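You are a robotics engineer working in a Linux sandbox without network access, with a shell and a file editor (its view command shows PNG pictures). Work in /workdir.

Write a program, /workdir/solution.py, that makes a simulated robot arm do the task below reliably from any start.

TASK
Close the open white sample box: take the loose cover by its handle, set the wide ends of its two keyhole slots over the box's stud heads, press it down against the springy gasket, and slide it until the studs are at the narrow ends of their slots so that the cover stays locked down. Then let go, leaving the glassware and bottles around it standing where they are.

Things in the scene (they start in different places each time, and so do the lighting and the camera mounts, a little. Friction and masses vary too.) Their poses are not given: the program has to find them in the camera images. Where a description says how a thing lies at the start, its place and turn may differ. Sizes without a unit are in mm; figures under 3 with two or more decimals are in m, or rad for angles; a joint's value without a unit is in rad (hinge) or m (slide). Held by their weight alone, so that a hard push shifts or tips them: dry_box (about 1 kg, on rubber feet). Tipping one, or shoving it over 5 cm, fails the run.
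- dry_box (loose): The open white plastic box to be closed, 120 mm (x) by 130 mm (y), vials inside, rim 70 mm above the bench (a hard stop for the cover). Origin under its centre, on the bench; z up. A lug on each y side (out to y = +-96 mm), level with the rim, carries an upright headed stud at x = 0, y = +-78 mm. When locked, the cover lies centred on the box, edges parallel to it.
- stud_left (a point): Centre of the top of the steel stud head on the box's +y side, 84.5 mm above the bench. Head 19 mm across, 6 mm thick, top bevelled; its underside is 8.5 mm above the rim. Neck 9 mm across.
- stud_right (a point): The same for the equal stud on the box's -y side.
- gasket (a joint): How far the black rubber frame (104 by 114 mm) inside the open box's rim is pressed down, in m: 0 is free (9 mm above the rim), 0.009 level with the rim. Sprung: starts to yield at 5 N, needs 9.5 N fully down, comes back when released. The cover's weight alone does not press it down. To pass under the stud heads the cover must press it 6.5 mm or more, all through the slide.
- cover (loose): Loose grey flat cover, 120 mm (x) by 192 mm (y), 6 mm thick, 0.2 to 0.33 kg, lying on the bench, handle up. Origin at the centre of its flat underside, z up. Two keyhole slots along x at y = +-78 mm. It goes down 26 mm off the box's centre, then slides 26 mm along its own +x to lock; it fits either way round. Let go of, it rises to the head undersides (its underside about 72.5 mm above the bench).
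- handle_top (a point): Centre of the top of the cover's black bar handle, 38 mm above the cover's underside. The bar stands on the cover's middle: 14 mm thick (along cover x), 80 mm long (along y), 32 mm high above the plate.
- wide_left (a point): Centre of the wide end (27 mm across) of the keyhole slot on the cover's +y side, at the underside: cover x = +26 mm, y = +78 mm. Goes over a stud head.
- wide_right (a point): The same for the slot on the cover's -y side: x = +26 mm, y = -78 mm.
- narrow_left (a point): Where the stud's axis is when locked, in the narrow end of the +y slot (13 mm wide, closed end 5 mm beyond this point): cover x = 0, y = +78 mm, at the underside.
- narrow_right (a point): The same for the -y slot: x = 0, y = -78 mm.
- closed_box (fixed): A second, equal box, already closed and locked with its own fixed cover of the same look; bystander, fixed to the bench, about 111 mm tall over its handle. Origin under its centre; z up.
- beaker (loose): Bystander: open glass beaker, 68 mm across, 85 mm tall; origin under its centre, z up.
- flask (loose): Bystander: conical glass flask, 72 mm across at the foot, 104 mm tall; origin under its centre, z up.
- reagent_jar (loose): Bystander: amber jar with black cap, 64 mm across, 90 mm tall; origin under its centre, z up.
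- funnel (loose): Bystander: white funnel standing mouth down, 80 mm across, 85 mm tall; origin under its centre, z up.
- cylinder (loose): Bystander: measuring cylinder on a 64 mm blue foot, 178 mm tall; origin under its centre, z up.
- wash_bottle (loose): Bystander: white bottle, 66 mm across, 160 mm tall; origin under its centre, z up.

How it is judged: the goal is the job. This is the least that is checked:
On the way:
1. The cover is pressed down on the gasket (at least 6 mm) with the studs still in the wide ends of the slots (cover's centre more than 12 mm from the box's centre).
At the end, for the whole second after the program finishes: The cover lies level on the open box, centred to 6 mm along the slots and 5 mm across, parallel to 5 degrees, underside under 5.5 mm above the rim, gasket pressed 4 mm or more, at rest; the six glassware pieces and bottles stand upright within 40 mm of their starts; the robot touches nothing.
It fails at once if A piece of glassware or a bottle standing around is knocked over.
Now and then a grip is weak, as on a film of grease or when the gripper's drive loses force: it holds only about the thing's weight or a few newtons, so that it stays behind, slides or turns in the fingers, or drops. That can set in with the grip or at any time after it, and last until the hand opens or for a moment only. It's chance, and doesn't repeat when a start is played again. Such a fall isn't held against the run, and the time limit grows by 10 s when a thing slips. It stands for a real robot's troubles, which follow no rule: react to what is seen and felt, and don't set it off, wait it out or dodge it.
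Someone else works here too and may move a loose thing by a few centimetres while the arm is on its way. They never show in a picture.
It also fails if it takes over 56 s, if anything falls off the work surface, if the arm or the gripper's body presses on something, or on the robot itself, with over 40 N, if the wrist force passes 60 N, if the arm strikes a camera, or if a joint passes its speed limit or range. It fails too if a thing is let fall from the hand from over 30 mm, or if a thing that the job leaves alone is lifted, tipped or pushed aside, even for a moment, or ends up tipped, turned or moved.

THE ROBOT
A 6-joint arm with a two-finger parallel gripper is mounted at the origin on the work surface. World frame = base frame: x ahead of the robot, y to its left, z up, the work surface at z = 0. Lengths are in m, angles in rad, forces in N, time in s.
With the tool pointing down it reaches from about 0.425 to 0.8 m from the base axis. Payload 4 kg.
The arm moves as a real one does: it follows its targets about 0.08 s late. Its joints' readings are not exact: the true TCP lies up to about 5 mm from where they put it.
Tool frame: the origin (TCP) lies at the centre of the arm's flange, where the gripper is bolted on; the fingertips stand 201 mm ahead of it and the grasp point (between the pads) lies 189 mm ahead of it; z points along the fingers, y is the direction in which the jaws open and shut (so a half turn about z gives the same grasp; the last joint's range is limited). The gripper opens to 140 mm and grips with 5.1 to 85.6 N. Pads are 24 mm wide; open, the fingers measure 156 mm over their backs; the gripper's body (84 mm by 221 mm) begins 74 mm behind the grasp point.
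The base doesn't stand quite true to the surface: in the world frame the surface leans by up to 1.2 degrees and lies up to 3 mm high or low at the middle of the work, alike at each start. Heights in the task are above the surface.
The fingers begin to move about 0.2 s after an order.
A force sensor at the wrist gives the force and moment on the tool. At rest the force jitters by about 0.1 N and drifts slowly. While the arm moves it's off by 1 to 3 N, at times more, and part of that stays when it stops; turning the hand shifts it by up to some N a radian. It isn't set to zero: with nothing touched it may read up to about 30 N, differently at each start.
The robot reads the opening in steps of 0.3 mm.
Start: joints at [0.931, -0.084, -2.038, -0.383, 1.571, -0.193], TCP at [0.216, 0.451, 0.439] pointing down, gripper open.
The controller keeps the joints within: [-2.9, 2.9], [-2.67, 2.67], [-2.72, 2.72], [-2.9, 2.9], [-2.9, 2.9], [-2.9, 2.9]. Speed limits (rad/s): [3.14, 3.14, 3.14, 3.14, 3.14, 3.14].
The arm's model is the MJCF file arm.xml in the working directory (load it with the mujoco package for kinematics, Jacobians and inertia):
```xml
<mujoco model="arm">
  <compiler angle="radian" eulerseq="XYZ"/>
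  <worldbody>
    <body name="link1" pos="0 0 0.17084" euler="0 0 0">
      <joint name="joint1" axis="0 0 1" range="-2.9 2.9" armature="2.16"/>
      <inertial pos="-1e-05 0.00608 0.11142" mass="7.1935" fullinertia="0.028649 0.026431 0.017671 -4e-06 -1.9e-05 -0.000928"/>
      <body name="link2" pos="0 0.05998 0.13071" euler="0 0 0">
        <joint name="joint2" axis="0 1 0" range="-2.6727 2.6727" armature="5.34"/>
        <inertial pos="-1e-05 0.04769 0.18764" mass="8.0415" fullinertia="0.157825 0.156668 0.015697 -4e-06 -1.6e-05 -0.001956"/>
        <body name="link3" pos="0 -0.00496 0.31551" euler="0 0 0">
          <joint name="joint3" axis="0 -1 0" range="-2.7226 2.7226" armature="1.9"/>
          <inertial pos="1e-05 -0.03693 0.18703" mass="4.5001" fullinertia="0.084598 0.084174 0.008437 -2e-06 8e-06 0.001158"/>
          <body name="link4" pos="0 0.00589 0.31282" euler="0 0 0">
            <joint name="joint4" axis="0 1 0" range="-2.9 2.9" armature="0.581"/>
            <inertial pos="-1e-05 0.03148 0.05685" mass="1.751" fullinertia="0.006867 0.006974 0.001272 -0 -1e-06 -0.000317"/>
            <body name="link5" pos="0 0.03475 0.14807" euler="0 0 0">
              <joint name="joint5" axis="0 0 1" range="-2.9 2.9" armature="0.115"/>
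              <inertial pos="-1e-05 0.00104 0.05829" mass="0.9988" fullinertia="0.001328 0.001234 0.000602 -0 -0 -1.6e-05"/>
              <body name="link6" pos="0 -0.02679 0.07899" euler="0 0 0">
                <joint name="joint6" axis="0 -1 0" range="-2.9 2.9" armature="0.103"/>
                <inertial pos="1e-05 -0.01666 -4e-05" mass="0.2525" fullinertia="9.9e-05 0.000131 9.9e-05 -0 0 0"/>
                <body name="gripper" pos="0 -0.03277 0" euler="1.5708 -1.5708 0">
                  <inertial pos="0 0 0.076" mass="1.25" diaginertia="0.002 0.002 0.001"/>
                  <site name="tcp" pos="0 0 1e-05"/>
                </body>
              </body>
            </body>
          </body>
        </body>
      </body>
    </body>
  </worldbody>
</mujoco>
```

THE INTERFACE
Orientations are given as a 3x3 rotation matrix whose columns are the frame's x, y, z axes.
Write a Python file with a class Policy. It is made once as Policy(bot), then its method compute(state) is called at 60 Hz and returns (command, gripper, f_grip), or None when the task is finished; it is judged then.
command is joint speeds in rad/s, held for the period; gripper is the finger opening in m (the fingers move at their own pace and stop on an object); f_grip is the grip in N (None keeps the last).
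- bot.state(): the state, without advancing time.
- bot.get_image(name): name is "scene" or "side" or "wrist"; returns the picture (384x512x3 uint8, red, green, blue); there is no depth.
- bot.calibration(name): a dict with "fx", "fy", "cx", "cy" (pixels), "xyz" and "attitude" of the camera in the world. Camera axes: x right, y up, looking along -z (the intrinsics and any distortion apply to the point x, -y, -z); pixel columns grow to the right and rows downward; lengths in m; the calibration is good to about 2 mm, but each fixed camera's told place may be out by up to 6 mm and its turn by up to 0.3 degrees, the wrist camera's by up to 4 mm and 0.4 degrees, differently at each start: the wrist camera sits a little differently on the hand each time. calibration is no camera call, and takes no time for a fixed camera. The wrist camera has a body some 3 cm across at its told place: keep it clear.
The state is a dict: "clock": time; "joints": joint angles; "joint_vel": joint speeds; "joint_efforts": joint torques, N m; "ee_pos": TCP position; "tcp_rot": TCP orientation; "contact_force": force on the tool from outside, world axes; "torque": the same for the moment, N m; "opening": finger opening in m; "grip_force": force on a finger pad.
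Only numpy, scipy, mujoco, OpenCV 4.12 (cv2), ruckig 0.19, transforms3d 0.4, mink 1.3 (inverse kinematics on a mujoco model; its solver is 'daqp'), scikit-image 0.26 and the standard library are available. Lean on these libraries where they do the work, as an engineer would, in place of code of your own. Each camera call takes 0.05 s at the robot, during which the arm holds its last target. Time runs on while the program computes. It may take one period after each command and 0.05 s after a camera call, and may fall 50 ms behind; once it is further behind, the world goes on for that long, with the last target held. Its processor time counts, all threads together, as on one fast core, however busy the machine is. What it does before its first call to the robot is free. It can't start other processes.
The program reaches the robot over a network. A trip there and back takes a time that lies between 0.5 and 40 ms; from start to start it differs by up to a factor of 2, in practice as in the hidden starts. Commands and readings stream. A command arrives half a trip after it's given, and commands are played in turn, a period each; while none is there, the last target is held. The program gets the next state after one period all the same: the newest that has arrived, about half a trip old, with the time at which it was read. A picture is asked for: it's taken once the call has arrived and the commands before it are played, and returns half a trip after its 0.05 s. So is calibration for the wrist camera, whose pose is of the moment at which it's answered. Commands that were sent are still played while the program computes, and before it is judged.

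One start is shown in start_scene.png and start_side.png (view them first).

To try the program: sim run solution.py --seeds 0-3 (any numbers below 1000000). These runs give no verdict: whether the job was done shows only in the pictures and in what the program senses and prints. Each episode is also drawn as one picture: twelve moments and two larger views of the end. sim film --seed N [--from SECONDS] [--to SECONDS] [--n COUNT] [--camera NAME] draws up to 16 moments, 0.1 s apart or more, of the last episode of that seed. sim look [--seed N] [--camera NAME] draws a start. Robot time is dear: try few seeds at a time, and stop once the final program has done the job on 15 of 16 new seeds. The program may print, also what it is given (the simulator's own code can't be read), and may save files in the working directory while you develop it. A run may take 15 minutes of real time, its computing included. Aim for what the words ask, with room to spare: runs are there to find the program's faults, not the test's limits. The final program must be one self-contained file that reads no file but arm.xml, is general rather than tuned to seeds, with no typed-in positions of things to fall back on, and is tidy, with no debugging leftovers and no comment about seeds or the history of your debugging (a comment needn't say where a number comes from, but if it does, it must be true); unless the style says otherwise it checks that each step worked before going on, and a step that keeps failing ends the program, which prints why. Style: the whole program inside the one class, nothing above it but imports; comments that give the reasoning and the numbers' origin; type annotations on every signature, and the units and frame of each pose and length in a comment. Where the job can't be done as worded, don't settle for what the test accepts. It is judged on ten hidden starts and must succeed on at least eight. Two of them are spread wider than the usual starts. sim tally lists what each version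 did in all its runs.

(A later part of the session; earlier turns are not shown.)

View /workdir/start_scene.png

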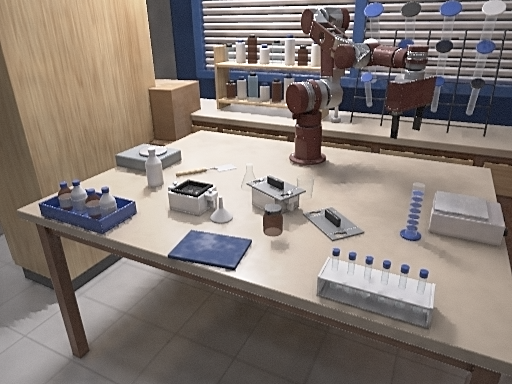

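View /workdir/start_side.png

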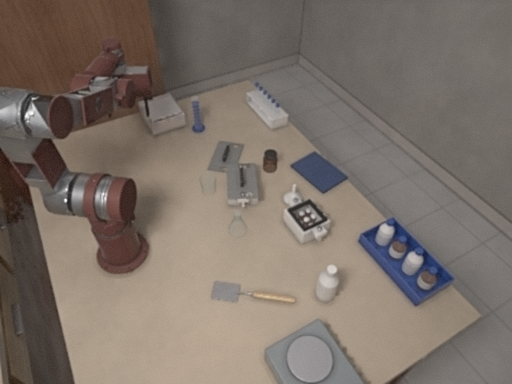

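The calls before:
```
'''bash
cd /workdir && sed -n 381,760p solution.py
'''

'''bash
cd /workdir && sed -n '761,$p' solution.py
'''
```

```text
        fits = [self._best_view_fit(views, edges, guess) for guess in guesses]
        merit, fit, view = max(fits, key=lambda item: item[0])
        if merit < 0.4:
            raise self.Failure(f"the {name} was not found in the survey")
        if edges is self.cover_edges:
            fit = self._fit_cover([view], [fit.pose], (0.01, 0.01, 0.005, 0.01, 0.01, 0.05))
        return fit.pose

    def _find_glassware(self, views: list[View], bench: float) -> np.ndarray:
        """Surface points (m, world) of the six round bystanders, on a bench at world z = `bench` (m).

        Each is where its rings, at their own heights, all show as circles. It is then masked out,
        which leaves the faint glass to be found last with little to compete.
        """
        cell, shape, middle = 0.0025, (540, 270), np.array([0.58, 0.0])  # m, cells, m in the world: all of the reach
        clouds = []
        for name, rings in self.GLASSWARE.items():
            score = np.ones(shape)
            for z, radius in rings:
                field = self._edge_field(views, self._pose((*middle, bench + z / 1e3)), shape, cell, 0.02)
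                circle = self._templates(self._edges(self._ring(radius, count=48), z, 0), np.zeros(1), shape, cell)[0]
                match = cv2.GaussianBlur(fft.ifft2(circle * fft.fft2(field)).real, (0, 0), 1)
                # Small circles match by chance more easily, so they count for less.
                score *= (np.maximum(match, 0) + 0.05) ** (radius / 32)
            rows, cols = np.unravel_index(np.argsort(-score, axis=None)[:300], shape)
            spots = np.c_[middle + cell * np.c_[cols - shape[1] // 2, rows - shape[0] // 2], np.full(len(rows), bench)]
            if name == "cylinder":  # round shadows can pass for its foot, but they aren't blue
                spots = spots[np.argsort(~self._blue(views, spots), kind="stable")]
            heights, radii = np.array(rings).T
            levels = np.linspace(heights[0], heights[-1], 12)
            cloud = spots[0] + np.vstack([np.c_[self._ring(np.interp(z, heights, radii), count=12), np.full(12, z)]
                                          for z in levels]) / 1e3
            for view in views:
                self._hide(view, cloud, 4)
            clouds.append(cloud)
        return np.vstack(clouds)

    def _blue(self, views: list[View], points: np.ndarray) -> np.ndarray:
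        """Whether each world point (m) looks blue in some view."""
        colours = [cv2.remap(view.image, self._project(view, points)[None].astype(np.float32), None,
                             cv2.INTER_NEAREST)[0] for view in views]
        return np.any([colour[:, 1] < -0.5 for colour in colours], axis=0)

    def _find_near(self, view: View, edges: np.ndarray, face: float, last: np.ndarray, turn: float) -> list[np.ndarray]:
        """World poses to try for a thing that may have been slid along the bench and turned by up to `turn` (rad)."""
        return [last] + self._search([view], edges, face, [last], (0.38, 0.38), 0.002, np.arange(-turn, turn, 0.06), 3)

    def _find_fallen(self, view: View, around: np.ndarray) -> Fit:
        """The cover within 0.2 m of a world x, y (m): on the bench, on a box, or leaning on something."""
        self._hide(view, self._cover_points(self.closed), 0)
        flat = [((0, 0, 0), z) for z in (0.0, 0.04, 0.082, 0.115)]  # lean (rad, world) and height over the bench (m)
        leaning = [((lean * np.cos(a), lean * np.sin(a), 0), z) for lean in (0.3, 0.6)
                   for a in np.arange(8) * np.pi / 4 for z in (-0.02, 0.04, 0.1)]
        slack, best = (0.03, 0.03, 0.05, 0.3, 0.3, 0.2), self.Fit(self.cover, 0.0, 0)
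        for planes in (flat, leaning):  # lying flat is likelier, and quicker to try
            origins = [self._pose((*around, self.box[2, 3] + z), rotvec) for rotvec, z in planes]
            for guess in self._search([view], self.cover_edges, 0.006, origins, (0.56, 0.56), 0.004,
                                      np.radians(np.arange(0, 180, 7.5)), 10):
                fit = self._fit([view], self.cover_edges, guess, slack, (6, 5, 4, 3))
                fit = self._fit_cover([view], [fit.pose], slack)
                if fit.count > len(self.cover_edges) / 2 and fit.score ** 2 * fit.count > best.score ** 2 * best.count:
                    best = fit
            if best.score > 0.85:
                break
        return best

    def _find_box_under(self, view: View) -> np.ndarray | None:
        """World pose of the box, if the cover lies on it with the studs in its slots.

        Far from locked, a strip of rim and gasket shows beyond the cover. Over the last 15 mm there
        are only the faint stud heads, and the lugs' edges seen through the wide ends.
        """
        past = view._replace(free=view.free.copy())
        self._hide(past, self._cover_points(self.cover), 2)
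        slack = (0.004, 0.004, 0.002, 1e-3, 1e-3, 0.04)
        guesses = [self._box_at(self.cover @ self._pose((x, y, 0)))  # x, y: m, cover frame
                   for x in np.arange(0.012, 0.031, 0.004) for y in (-0.004, 0, 0.004)]
        fits = [self._fit([past], self.strip_edges, guess, slack, (3, 3, 2, 2)) for guess in guesses]
        best = max(fits, key=lambda fit: fit.score * (fit.count > 80))
        if best.score > 0.7 and best.count > 80:
            return self._box_at(best.pose)
        slack = (0.003, 0.002, 0.001, 1e-3, 1e-3, 0.02)
        fits = [self._fit([view], self.lock_edges, self.cover @ self._pose((x, 0, -self.LOCKED)), slack, (3, 2))
                for x in np.arange(0, 0.015, 0.002)]
        best = max(fits, key=lambda fit: fit.score)
        return self._box_at(best.pose) if best.score > 0.5 else None

    def _box_at(self, pose: np.ndarray) -> np.ndarray:
        """The box's world pose if it were slid and turned along the bench to lie square under a world pose."""
        spot = np.linalg.inv(self.box) @ pose  # box frame
        return self.box @ self._pose((*spot[:2, 3], 0), (0, 0, np.arctan2(spot[1, 0], spot[0, 0])))

    # ------------------------------------------------------------------ planning

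    def _block(self, pose: np.ndarray, hx: float, hy: float, low: float, high: float) -> np.ndarray:
        """World points (m) on the upright sides of a block: half sizes and heights in mm, in the pose's frame."""
        outline = self._edges(self._rect(hx, hy), 0, 0, step=12)[:, :2]
        levels = np.linspace(low, high, 2 + int((high - low) / 25)) / 1e3
        return self._apply(pose, np.vstack([np.c_[outline, np.full(len(outline), z)] for z in levels]))

    def _box_points(self, box: np.ndarray) -> np.ndarray:
        """World points (m) on the body and lugs of a box at a world pose."""
        return np.vstack([self._block(box, 60, 65, 0, 79), self._block(box, 21, 96, 50, 80)])

    def _cover_points(self, cover: np.ndarray) -> np.ndarray:
        """World points (m) on the plate and handle of a cover at a world pose."""
        return np.vstack([self._block(cover, 60, 96, 0, 6), self._block(cover, 7, 40, 6, 38)])

    def _grip_pose(self, grasp: Grasp) -> np.ndarray:
        """Tool pose in the cover's frame."""
        return self._pose((0, 0, self.TIP_GAP + self.TIP), (0, 0, grasp.turn)) @ self._pose(rotvec=(np.pi, 0, 0))

    def _clearance(self, cover: np.ndarray, grasp: Grasp, points: np.ndarray, plate: float) -> float:
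        """Least distance (m) from world points to the hand on a cover at a world pose.

        The cover counts too, as a slab that reaches `plate` (m) down from its top face, unless that is 0.
        """
        tool = cover @ self._grip_pose(grasp)
        # Blocks as world pose, centre and half sizes (m, in that pose's frame): body, then fingers.
        blocks = [(tool, (0, 0, 0.05), (0.042, 0.1105, 0.065)),
                  (tool, (0, 0, 0.158), (0.014, grasp.width / 2 + 0.024, 0.043))]
        if plate:
            blocks.append((cover, (0, 0, 0.006 - plate / 2), (0.06, 0.096, plate / 2)))
        return min(float((np.abs(self._apply(np.linalg.inv(pose), points) - centre) - half).max(axis=1).min())
                   for pose, centre, half in blocks)

    def _reachable(self, tool: np.ndarray, spare: float) -> bool:
        """Whether a world tool pose can be held with `spare` (rad) left of every joint's range.

        The elbow must stay bent by 0.45 rad, as the joints race when it nears straight.
        """
        base = self._base_angle(tool[:3, 3])
        start = np.array([base, 0.3, -1.9, -0.6, np.pi / 2, base - self._coords(tool)[3]])  # rad: hand down, elbow up
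        joints, miss = self._solve(tool, start, 25)
        return miss < 1e-4 and joints[2] < -0.45 and bool(np.all(np.abs(joints) < self.model.jnt_range[:, 1] - spare))

    def _plan(self, seated: bool = False) -> Grasp:
        """Choose the grasp, and the way round that the cover goes on (by turning the box's frame).

        Clearance comes first, then the preferred grasp, then the least turning with the cover in hand.
        """
        options = []
        around = self.bystanders if seated else np.vstack([self.bystanders, self._box_points(self.box)])
        for grasp, way in product([self.held] if self.held else self.GRASPS, (0.0,) if seated else (0.0, np.pi)):
            box = self.box @ self._pose(rotvec=(0, 0, way))
            stops = [box @ self._pose((x, 0, self.RIM)) for x in (-self.STROKE, 0)]
            covers = list(stops)  # world poses of the cover for which the hand must be able to stand on it
            if not self.held:
                covers += [self.cover, self.cover @ self._pose((0, 0, self.HOVER))]
            if not seated:
                covers.append(box @ self._pose((grasp.peek, 0, 0.11)))
            tools = [cover @ self._grip_pose(grasp) for cover in covers]
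            if not all(self._reachable(tool, 0.03 if self.held else 0.07) for tool in tools):
                continue
            room = min(self._clearance(self.cover, grasp, around, 0.0),
                       *(self._clearance(stop, grasp, self.bystanders, 0.006) for stop in stops))
            turning = abs(self._coords(self.cover @ self._grip_pose(grasp))[3] - self._coords(tools[0])[3])
            cramped = max(0.0, 0.425 - min(np.hypot(*tool[:2, 3]) for tool in tools))  # m inside the stated reach
            cost = grasp.cost + 0.3 * turning + 600 * max(0.0, self.MARGIN - room) + 100 * cramped
            options.append((cost, room, grasp, box))
        if not options:
            raise self.Failure("no grasp of the handle is within reach")
        _, room, grasp, self.box = min(options, key=lambda option: option[0])
        if room < -0.01:
            raise self.Failure("every grasp of the handle would hit something")
        return grasp

    def _carry_height(self, grasp: Grasp, peek: float) -> float:
        """Lowest box z (m) at which the cover clears everything on its way to box x = `peek` (m) and the studs.

        The lower it is carried, the less harm a fall can do; 14 mm are allowed for it to sag or swing.
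        """
        grip = self._grip_pose(grasp)
        for height in (0.11, 0.125, 0.14, 0.165, 0.19):
            covers = [self._raised(height)] + [self.box @ self._pose((x, 0, height)) for x in (peek, -self.STROKE)]
            start, middle, end = (self._coords(cover @ grip) for cover in covers)
            path = np.vstack([np.linspace(start, middle, 30), np.linspace(middle, end, 4)])
            swept = (self._tool_at(coords) @ np.linalg.inv(grip) for coords in path)  # cover poses, world
            if all(self._clearance(cover, grasp, self.bystanders, 0.02) > self.MARGIN for cover in swept):
                return height
        return 0.21  # above the tallest thing

    def _raised(self, height: float) -> np.ndarray:
        """World pose of the cover, level and straight above where it is, at box z = `height` (m) or more."""
        spot = np.linalg.inv(self.box) @ self.cover  # box frame
        lowest = spot[2, 3] + 0.1 * np.hypot(*spot[:2, 2])  # m: levelling must not push its high end down
        return self._box_at(self.cover) @ self._pose((0, 0, max(height, lowest)))

    # -------------------------------------------------------------------- motion

    def _tool(self, state: dict) -> np.ndarray:
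        """The tool's world pose as the joints read it."""
        pose = self._pose(state["ee_pos"])
        pose[:3, :3] = state["tcp_rot"]
        return pose

    @staticmethod
    def _base_angle(point: np.ndarray) -> float:
        """Joint 1 (rad) with the flange at a world point (m); the links' side offsets in arm.xml sum to 95.7 mm."""
        return float(np.arctan2(point[1], point[0]) - np.arcsin(0.0957 / max(np.hypot(*point[:2]), 0.2)))

    def _coords(self, tool: np.ndarray) -> np.ndarray:
        """A world tool pose as arc about the base, radius, z (m), yaw, and lean about world x and y (rad).

        Moves are straight in these coordinates: long ones curve round the base and stay in reach,
        and with yaw unwrapped around joint 1 they never take joint 6 through the gap in its range.
        """
        axis = np.cross((0, 0, -1), tool[:3, 2])
        lean = axis / np.sinc(np.arccos(np.clip(-tool[2, 2], -1, 1)) / np.pi)
        ahead = self._pose(rotvec=-lean)[:3, :3] @ tool[:3, 0]
        base = self._base_angle(tool[:3, 3])
        yaw = base + (np.arctan2(ahead[1], ahead[0]) - base + np.pi) % (2 * np.pi) - np.pi
        x, y, z = tool[:3, 3]
        return np.r_[self.ARC * np.arctan2(y, x), np.hypot(x, y), z, yaw, lean[:2]]

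    def _tool_at(self, coords: ArrayLike) -> np.ndarray:
        """The inverse of _coords."""
        arc, radius, z, yaw, lean_x, lean_y = coords
        xyz = (radius * np.cos(arc / self.ARC), radius * np.sin(arc / self.ARC), z)
        return self._pose(xyz, (lean_x, lean_y, 0)) @ self._pose(rotvec=(0, 0, yaw)) @ np.diag([1.0, -1, -1, 1])

    def _solve(self, tool: np.ndarray, joints: np.ndarray, rounds: int) -> tuple[np.ndarray, float]:
        """Joints (rad) for a world tool pose, starting from `joints`, and what is still missed (m, rad)."""
        self.arm.update(np.clip(joints, *self.model.jnt_range.T))
        self.task.set_target(mink.SE3.from_matrix(tool))
        for _ in range(rounds):
            step = mink.solve_ik(self.arm, [self.task], 1.0, "daqp", damping=1e-6, limits=self.limits)
            self.arm.integrate_inplace(step, 1.0)
            miss = float(np.linalg.norm(self.task.compute_error(self.arm)))
            if miss < 2e-5:
                break
        return self.arm.q.copy(), miss

    def _set_point(self) -> np.ndarray:
        """The commanded world pose of the tool."""
        return self._tool_at(self.motion.current_position)

    def _tare(self) -> None:
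        """Zero the wrist sensor."""
        self.zero = np.array([self.state["contact_force"], self.state["torque"]])  # N and N m, world axes

    def _wrench(self) -> np.ndarray:
        """Rows: force (N) and moment (N m) on the tool since the last tare, world axes."""
        return np.array([self.state["contact_force"], self.state["torque"]]) - self.zero

    def _tick(self) -> Steps:
        """One period towards the set point, within the joints' ranges and 90 % of their speed limit."""
        limit = self.model.jnt_range[:, 1] - 0.03
        self.wanted = np.clip(self._solve(self._set_point(), self.wanted, 2)[0], -limit, limit)
        speed = np.clip((self.wanted + self.trim - self.sent) / self.DT, -2.8, 2.8)
        self.sent = self.sent + speed * self.DT
        yield speed, self.opening, self.GRIP
        if self.held and abs(self.state["opening"] - self.held.width) > 0.006:
            raise self.Setback("the handle slipped out of the fingers")

    def _move(self, goal: np.ndarray, speed: float = 0.45, blend: float = 0.0, guard: float = 18.0) -> Steps:
        """Move the tool to a world pose at up to `speed` (m/s), unless a force passes `guard` (N).

        With `blend` (s), it returns that much early and the next move rounds the corner.
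        """
        motion, output = self.motion, ruckig.OutputParameter(6)
        motion.target_position = self._coords(goal)
        motion.max_velocity = [speed] * 3 + [1.9, 0.8, 0.8]
        motion.max_acceleration = [1.1] * 3 + [5.0, 2.0, 2.0]
        # The arm rings with a period near 0.28 s; ramping the acceleration over that time leaves it still.
        motion.max_jerk = [a / 0.28 for a in motion.max_acceleration]
        self.planner.reset()
        while True:
            self.planner.update(motion, output)
            output.pass_to_input(motion)
            yield from self._tick()
            # Turning the hand shifts the sensor's offset, so the zero follows it with a lag of 1/6 rad.
            self.zero += min(1.0, 6 * self.DT * np.linalg.norm(motion.current_velocity[3:])) * self._wrench()
            if np.linalg.norm(self._wrench()[0]) > guard:
                self._place(self._tool(self.state))  # back to where the arm is, which is behind its target
                raise self.Setback("the hand met something on its way")
            if output.time >= output.trajectory.duration - blend:
                return

    def _place(self, tool: np.ndarray) -> None:
        """Put the set point at a world pose, at rest: for the small steps of force-guided moves."""
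        self.motion.current_position = self._coords(tool)
        self.motion.current_velocity = self.motion.current_acceleration = [0.0] * 6

    def _wait(self, seconds: float) -> Steps:
        """Hold the set point."""
        for _ in range(round(seconds / self.DT)):
            yield from self._tick()

    def _settle(self, exact: bool = False) -> Steps:
        """Come to rest, and if `exact`, trim away what sag and joint friction leave (about 1 mm)."""
        yield from self._wait(0.15)
        for _ in range(45):
            error = self.wanted - self.state["joints"]
            if np.abs(self.state["joint_vel"]).max() < 0.012 and not (exact and np.abs(error).max() > 6e-4):
                break
            if exact:
                self.trim += 4.0 * self.DT * error  # 4/s is well damped with the arm's 0.1 s lag
            yield from self._tick()
        self._tare()

    def _tips(self, tool: np.ndarray) -> np.ndarray:
        """World position (m) midway between the fingertips of a world tool pose."""
        return tool[:3, 3] + self.TIP * tool[:3, 2]

    def _pass_over(self, tool: np.ndarray) -> Steps:
        """If a world tool pose is down among the things, head for the upright pose at a safe height over it."""
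        x, y, z = self._tips(tool)
        if z < self.SAFE_TCP - self.TIP - 0.015:
            upright = self._tool_at((self.ARC * np.arctan2(y, x), np.hypot(x, y), self.SAFE_TCP,
                                     self._coords(tool)[3], 0, 0))
            yield from self._move(upright, blend=0.15)

    def _travel(self, goal: np.ndarray) -> Steps:
        """Take the empty hand to a world pose, over the top of everything unless it's close by."""
        start = self._set_point()
        if np.linalg.norm((goal - start)[:2, 3]) > 0.07 or np.linalg.norm(self._between(start, goal)[3:]) > 0.3:
            yield from self._pass_over(start)
            yield from self._pass_over(goal)
        yield from self._move(goal)

    def _shoot(self, exact: bool = False) -> Steps:
        """Come to rest and return a shot from the wrist camera."""
        yield from self._settle(exact)
        shot = self.Shot(self.bot.get_image("wrist"), self.bot.calibration("wrist"), self.bot.state())
        yield from self._tick()
        return shot

    def _look(self, exact: bool = False) -> Steps:
        """Come to rest and return the wrist camera's view."""
        return self._make_view((yield from self._shoot(exact)))

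    # ------------------------------------------------------------------- the job

    def _run(self) -> Steps:
        """Try until the cover is seen to be locked. After a setback: let go, find the cover, start from there."""
        yield from self._survey()
        yield from self._inspect_box(self._plan())
        to_go = None  # m, how far the cover has still to slide, once it is caught under the stud heads
        for _ in range(5):
            try:
                yield from self._pick(seated=to_go is not None)
                if to_go is None:
                    yield from self._lift()
                    yield from self._seat()
                    yield from self._slide(self.PRESS)
                else:
                    push = self.PRESS - 2.5  # N: the sensor was zeroed with the cover's weight already on the box
                    yield from self._press(push)
                    yield from self._slide(push)
            except self.Setback as why:
                print(f"{self.state['clock']:.1f} s: {why}")
            yield from self._let_go()
            to_go = yield from self._take_stock()
            # The picture tells this to about 1 mm. Another slide takes 10 s; with no time for one, 5 mm
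            # short still has the necks well inside the 12 mm long narrow parts.
            if to_go is not None and to_go < (0.0025 if self.state["clock"] < 44 else 0.005):
                print(f"{self.state['clock']:.1f} s: locked, studs {to_go * 1e3:.1f} mm from the narrow ends")
                return
        raise self.Failure("the cover is still not locked after five tries")

    def _look_down(self, bearing: float, radius: float) -> Steps:
        """Return a shot of about 0.95 by 0.55 m of bench, at a bearing (rad) and radius (m) from the base."""
        yield from self._move(self._tool_at((bearing * self.ARC, radius, 0.71, bearing, 0, 0)))
        return (yield from self._shoot())

    def _survey(self) -> Steps:
        """Find everything from views that together cover the arm's reach."""
        shots = []
        for bearing, radius in self.SURVEY:
            shots.append((yield from self._look_down(bearing, radius)))
        self._calibrate(shots)
        self._read_survey([self._make_view(shot) for shot in shots])

    def _read_survey(self, views: list[View]) -> None:
        """Each thing found is masked out, so that it can't be taken for the next."""
        self.box = self._find_upright(views, "open box", self.box_edges, 0.079, 0.0)
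        self.closed = self._find_upright(views, "closed box", self.cover_edges, 0.006, self.LOCKED)
        for view in views:
            self._hide(view, self._cover_points(self.closed), 3)
```

```text
        self.cover = self._find_upright(views, "cover", self.cover_edges, 0.006, 0.0)
        closed_foot = self.closed @ self._pose((0, 0, -self.LOCKED))
        closed = np.vstack([self._cover_points(self.closed), self._box_points(closed_foot)])
        for view, points in product(views, (closed, self._box_points(self.box), self._cover_points(self.cover))):
            self._hide(view, points, 3)
        bench = float(np.mean([pose[2, 3] for pose in (self.box, closed_foot, self.cover)]))
        self.bystanders = np.vstack([closed, self._find_glassware(views, bench)])

    def _viewpoint(self, target: np.ndarray, turn: float) -> np.ndarray:
        """World tool pose at a safe height over a world pose on the bench, turned (rad) about its z.

        The offset puts the thing in mid picture with the camera inside its outline, so that no side
        wall blurs the edges.
        """
        return target @ self._pose((0, 0, self.SAFE_TCP), (0, 0, turn)) @ self._pose((-0.045, 0.017, 0), (np.pi, 0, 0))

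    def _inspect_box(self, grasp: Grasp) -> Steps:
        """Measure the box's height and lean from close by, with the hand turned as it will be for placing."""
        slack = (0.02, 0.02, 0.02, 0.03, 0.03, 0.1)
        for _ in range(3):
            yield from self._travel(self._viewpoint(self.box, grasp.turn))
            view = yield from self._look(exact=True)
            fit = max((self._fit([view], self.box_edges, guess, slack, (8, 6, 4, 3, 2, 2))
                       for guess in self._find_near(view, self.box_edges, 0.079, self.box, 0.6)),
                      key=lambda fit: fit.score * fit.count)
            if fit.score < 0.45:
                raise self.Failure("the open box is not where the survey saw it")
            shift, self.box = self._between(self.box, fit.pose), fit.pose
            if np.linalg.norm(shift[:2]) < 0.02:  # otherwise it was moved, and this was a poor view of it
                return

    def _pick(self, seated: bool) -> Steps:
        """Hover over the handle until the picture agrees with the hand's place, then grip it."""
        grasp = self._plan(seated)
        under = np.linalg.inv(self.cover) @ self.box  # box pose, cover frame
        for _ in range(4):
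            self.opening = grasp.width + 0.03  # 15 mm a side, and the fingers' backs stay inside the studs
            yield from self._travel(self.cover @ self._pose((0, 0, self.HOVER)) @ self._grip_pose(grasp))
            view = yield from self._look(exact=True)
            fit = self._fit_cover([view], self._find_near(view, self.cover_edges, 0.006, self.cover, 0.6),
                                  (0.02, 0.02, 0.015, 0.03, 0.03, 0.1))
            if fit.score < 0.55:
                raise self.Setback("the cover is not where it was")
            shift, self.cover = self._between(self.cover, fit.pose), fit.pose
            if seated:  # the two were measured together, so a correction of one holds for both
                self.box = self._box_at(self.cover @ under)
            if np.linalg.norm(shift[:2]) < 0.012 and abs(shift[5]) < 0.08:
                break
            grasp = self._plan(seated)
        else:
            raise self.Setback("the cover does not stay put")
        yield from self._move(self.cover @ self._pose((0, 0, 0.03)) @ self._grip_pose(grasp), 0.1, blend=0.25)
        try:
            yield from self._move(self.cover @ self._grip_pose(grasp), 0.06, guard=8.0)
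        except self.Setback:
            if self._between(self.cover, self._set_point())[2] > self.TIP + self.TIP_GAP + 0.012:
                raise  # on the handle's top, 24 mm short; any lower, the fingertips have only found the plate
            yield from self._move(self._set_point() @ self._pose((0, 0, -0.006)), 0.06, guard=30.0)
        yield from self._settle()
        self.opening = 0.0
        for _ in range(45):
            yield from self._tick()
            if self.state["grip_force"] > 0.5 * self.GRIP:
                break
        else:
            raise self.Setback("the grip did not build up")
        yield from self._wait(0.05)
        if abs(self.state["opening"] - grasp.width) > 0.005:
            raise self.Setback("the fingers did not close on the handle")
        self.held = grasp
        self.in_hand = np.linalg.inv(self._tool(self.state)) @ self.cover

    def _see_held(self, view: View) -> np.ndarray:
        """Update the cover's pose in the hand; returns how it has shifted there (m, rad, cover frame)."""
        guess = view.tool @ self.in_hand
        fit = self._fit([view], self.cover_edges, guess, (0.005, 0.005, 0.005, 0.005, 0.02, 0.03), (8, 5, 3, 2, 2))
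        if fit.score < 0.8:  # it may hang lower, and have swung about the jaws' axis through the pads
            pads = view.tool @ self._pose((0, 0, self.TIP - 0.012))
            guesses = [pads @ self._pose((0, 0, drop), (0, swing, 0)) @ np.linalg.inv(pads) @ guess
                       for drop in (0, 0.008, 0.016) for swing in (-0.3, -0.15, 0, 0.15, 0.3)]
            slack = (0.02, 0.02, 0.02, 0.05, 0.1, 0.1)
            others = [self._fit([view], self.cover_edges, other, slack, (10, 7, 5, 3, 2, 2)) for other in guesses]
            fit = max([fit] + [other for other in others if other.score > fit.score + 0.05], key=lambda fit: fit.score)
        if fit.score < 0.5:
            raise self.Setback("the cover has turned in the fingers")
        self.in_hand = np.linalg.inv(view.tool) @ fit.pose
        return self._between(guess, fit.pose)

    def _see_box(self, view: View) -> Fit:
        """The box from what shows of it past the held cover. It can only have slid, so its lean is kept."""
        self._hide(view, self._cover_points(view.tool @ self.in_hand), 5)
        return max((self._fit([view], self.box_edges, guess, (0.02, 0.02, 0.002, 0.001, 0.001, 0.1))
                    for guess in self._find_near(view, self.box_edges, 0.079, self.box, 0.42)),
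                   key=lambda fit: fit.score ** 2 * fit.count)

    def _hold_at(self, x: float, z: float) -> np.ndarray:
        """World tool pose that puts the held cover square over the box, at box x and z (m)."""
        return self.box @ self._pose((x, 0, z)) @ np.linalg.inv(self.in_hand)

    def _held_place(self) -> np.ndarray:
        """The held cover's position (m) in the box's frame, by the joint readings."""
        return self._between(self.box, self._tool(self.state) @ self.in_hand)[:3]

    def _lift(self) -> Steps:
        """Raise the cover by 12 mm and check that it came along."""
        yield from self._move(self._pose((0, 0, 0.012)) @ self._set_point(), 0.1)
        if self._see_held((yield from self._look()))[2] < -0.004:
            raise self.Setback("the cover did not rise with the hand")

    def _seat(self) -> Steps:
        """Carry the cover to the box, line its wide ends up with the studs, and press it onto the rim."""
        # A cover that slips at the peek position topples off the box, so with the grasp that shows
        # enough of the box from straight over the studs, the first look is from there.
        grasp = self.held
        peek = -self.STROKE if grasp.turn == 0 else grasp.peek  # m, box x
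        for _ in range(6):
            self.cover = self._set_point() @ self.in_hand
            self._plan()  # the box may have been moved closer to something
            height = self._carry_height(grasp, peek)
            yield from self._move(self._raised(height) @ np.linalg.inv(self.in_hand), 0.3, blend=0.2)
            yield from self._move(self._hold_at(peek, height), 0.3)
            view = yield from self._look()
            self._see_held(view)
            fit = self._see_box(view)
            shift = self._between(self.box, fit.pose)
            moved = np.linalg.norm(shift[:2]) > 0.012
            if fit.score < (0.75 if moved else 0.6) or fit.count < 60:  # a new place needs better evidence
                peek = 1.6 * grasp.peek if peek == grasp.peek else grasp.peek  # it may be hidden under the cover
                continue
            self.box, peek = fit.pose, grasp.peek
            if moved:
                continue  # this was a poor view of it
            yield from self._move(self._hold_at(-self.STROKE, height), 0.2, blend=0.25)
            yield from self._move(self._hold_at(-self.STROKE, self.STUD_TOP + 0.008), 0.15)
            view = yield from self._look(exact=True)
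            self._see_held(view)
            fit = self._see_box(view)
            # With a peek from the far side, too little of the box shows from here to check.
            if peek < 0 and (fit.score < 0.5 or np.linalg.norm(self._between(self.box, fit.pose)[:2]) > 0.004):
                continue
            yield from self._move(self._hold_at(-self.STROKE, self.STUD_TOP + 0.003), 0.05)
            yield from self._settle(exact=True)
            if (yield from self._enter()):
                yield from self._press(self.PRESS)
                return
        raise self.Setback("the slots would not line up with the studs")

    def _force(self) -> np.ndarray:
        """Force on the tool (N) along the box's axes."""
        return self._wrench()[0] @ self.box[:3, :3]

    def _nudge(self, velocity: ArrayLike, level: bool = False) -> Steps:
        """One period of moving the set point at a velocity (m/s) along the box's axes.

        With `level`, the cover also rolls about box x towards an even load. A roll of 0.8 degrees
        would leave one end too high to pass under its stud head, and the pictures can be 0.7 degrees out.
        """
        centre = (self._set_point() @ self.in_hand)[:3, 3]  # m, world
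        force, moment = self._wrench()
        roll = (moment + np.cross(self.state["ee_pos"] - centre, force)) @ self.box[:3, 0]  # N m, about the cover
        rate = np.clip(0.03 * (roll - np.clip(roll, -0.15, 0.15)), -0.015, 0.015) if level else 0.0  # rad/s
        step = self._pose(centre + self.box[:3, :3] @ velocity * self.DT, self.box[:3, 0] * rate * self.DT)
        self._place(step @ self._pose(-centre) @ self._set_point())
        yield from self._tick()

    def _enter(self) -> Steps:
        """Lower the cover over the stud heads, down to 2.5 mm above the free gasket. False if it meets them."""
        for _ in range(120):
            if self._force()[2] > 4.0:
                break
            if self._held_place()[2] < self.RIM + 0.0115:
                return True
            yield from self._nudge((0, 0, -0.012))
        return False

    def _press(self, push: float) -> Steps:
        """Press the cover through the gasket's travel until the rim answers with `push` (N)."""
        for _ in range(300):
            height = self._held_place()[2]
            if self._force()[2] > push:
                if height > self.RIM + 0.005:
                    raise self.Setback("the cover stops short of the rim")
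                return
            # The arm gives about 9 N/mm and lags 0.1 s, so the rim is met at no more than 5 mm/s.
            yield from self._nudge((0, 0, -0.012 if height > self.RIM + 0.004 else -0.005), level=True)
        raise self.Setback("the rim was not felt")

    def _glide(self, speed: float, push: float) -> Steps:
        """One period of sliding along box x at `speed` (m/s), pressing with `push` (N).

        It steers for the box's centre line: the necks have 2 mm of play, and the load bends the arm by more.
        """
        force = self._force()
        sink = np.clip(0.0005 * (force[2] - push), -0.004, 0.004)  # m/s, box z
        steer = np.clip(-2.5 * self._held_place()[1] + 0.0004 * force[1], -0.008, 0.008)  # m/s, box y
        yield from self._nudge((speed, steer, sink), level=True)
        if abs(force[0]) > 18:
            raise self.Setback("the cover jammed while sliding")

    def _slide(self, push: float) -> Steps:
        """Slide the cover along box x, pressing with `push` (N), until the studs stop it at the narrow ends.

        The box's feet may hold only 3 N more than the gasket's drag, so the stop is felt for gently.
        """
        start = self._held_place()  # m, box frame
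        for _ in range(90 if start[0] < -0.012 else 0):  # the necks may be caught at the slots' mouths: take a run-up
            if self._held_place()[0] < -0.022:
                break
            yield from self._glide(-0.012, push)
        # A hand that seems to be below the rim has slid down the handle, and may well lose some way sideways too.
        overrun = 0.009 if start[2] < self.RIM - 0.003 else 0.003  # m, box x
        drag = []  # N, along box x
        for _ in range(360):
            x, resistance = self._held_place()[0], -self._force()[0]
            if x < -0.002 or not drag:
                drag.append(resistance)
            elif resistance > max(drag[-20:]) + 2.5 or x > overrun:
                return  # if no stop was felt the handle may have slipped, which the next look will show
            yield from self._glide(0.015 if x < -0.005 else 0.005, push)
        raise self.Setback("the slide did not end")

    def _let_go(self) -> Steps:
        """Stop, see that the cover is borne by something, open the hand and draw it back."""
        held, self.held = self.held, None
        if held:
            self.cover = self._tool(self.state) @ self.in_hand
        # Braking from the carrying speed takes about 0.55 s, at half that speed on average.
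        coast = np.array(self.motion.current_position) + 0.27 * np.array(self.motion.current_velocity)
        yield from self._move(self._tool_at(coast), guard=45.0)
        if held and abs(self.state["opening"] - held.width) < 0.006 and self._force()[2] < 3:
            yield from self._set_down()
        # Ease off until the stud heads take the gasket's push, or the fingertips may drag the cover
        # back as they open. The last part is slow, so as not to pull the box up by them.
        for _ in range(120):
            force = self._force()
            if force[2] < 5:
                break
            yield from self._nudge((np.clip(0.002 * force[0], -0.015, 0.015), 0, 0.012 if force[2] > 11 else 0.006))
        if self.opening == 0.0:
            self.opening = min(self.state["opening"] + 0.025, 0.14)
            for _ in range(60):
                yield from self._tick()
                if self.state["opening"] > self.opening - 0.01:
                    break
        yield from self._move(self._set_point() @ self._pose((0, 0, -0.04)), 0.2, blend=0.15, guard=45.0)
        self.opening = 0.14

    def _set_down(self) -> Steps:
        """Lower the cover until something bears it, so that it is never let fall."""
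        place = self._held_place()
        if np.linalg.norm(place[:2]) < 0.15 and place[2] > self.STUD_TOP + 0.015:  # not half over the box's edge
            yield from self._move(self._hold_at(-self.STROKE, place[2]), 0.2)
        yield from self._settle()
        for _ in range(420):
            if self._force()[2] > 4 or self._held_place()[2] < -0.004:
                break
            yield from self._nudge((0, 0, -0.03))
        self.cover = self._tool(self.state) @ self.in_hand

    def _look_at_cover(self, guess: np.ndarray) -> Steps:
        """Return the cover's fit and the view, from close over a guess at its world pose."""
        bench = self._pose((*guess[:2, 3], self.box[2, 3]))  # world, under the guess
        yield from self._travel(self._viewpoint(bench, self.motion.current_position[3]))
        view = yield from self._look()
        guesses = self._find_near(view, self.cover_edges, 0.006, guess, 0.3)
        return self._fit_cover([view], guesses, (0.02, 0.02, 0.02, 0.1, 0.1, 0.1)), view

    def _take_stock(self) -> Steps:
        """Find the cover again. If it is caught under the stud heads, returns how far (m) it has still to slide."""
        place = self._between(self.box, self.cover)  # m, rad, box frame
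        if np.linalg.norm(place[:2]) < 0.06 and place[2] > self.STUD_TOP:  # dropped over the box
            self.cover = self._box_at(self.cover) @ self._pose((0, 0, self.STUD_TOP))
        fit = view = None
        if self._between(self.box, self.cover)[2] < 0.1:  # else it fell from carrying height, and may be anywhere near
            fit, view = yield from self._look_at_cover(self.cover)
        if fit is None or fit.score < 0.7:
            fit = yield from self._seek_cover(self.cover[:3, 3])
            if np.linalg.norm(self._between(self.box, fit.pose)[:2]) > 0.04:
                self.cover = fit.pose
                return None
            fit, view = yield from self._look_at_cover(fit.pose)
        self.cover = fit.pose
        place = self._between(self.box, self.cover)
        if np.linalg.norm(place[:2]) > 0.06 or abs(place[2] - self.LOCKED) > 0.009:
            return None
        box = self._find_box_under(view)
        if box is not None:
            self.box = box
        place = self._between(self.box, self.cover)
        square = abs(place[1]) < 0.008 and -0.034 < place[0] < 0.008 and np.linalg.norm(place[3:]) < 0.1
        # The heads have 4 mm of play in the wide ends, and there the free gasket lifts the cover by 6.5 mm.
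        caught = place[0] > 0.0045 - self.STROKE or place[2] < self.LOCKED + 0.0025
        return -float(place[0]) if square and caught else None

    def _seek_cover(self, last: np.ndarray) -> Steps:
        """Return a dropped cover's fit, looking from over its last world position (m), then to the sides."""
        radius = np.clip(np.hypot(*last[:2]), 0.5, 0.6)  # m from the base: what the arm reaches at survey height
        yield from self._pass_over(self._set_point())
        for bearing in np.arctan2(last[1], last[0]) + np.array([0.0, 0.3, -0.3]):
            view = self._make_view((yield from self._look_down(bearing, radius)))
            fit = self._find_fallen(view, radius * np.array([np.cos(bearing), np.sin(bearing)]))
            if fit.score > 0.7:
                return fit
        raise self.Failure("the cover can't be found again with its handle up")
```

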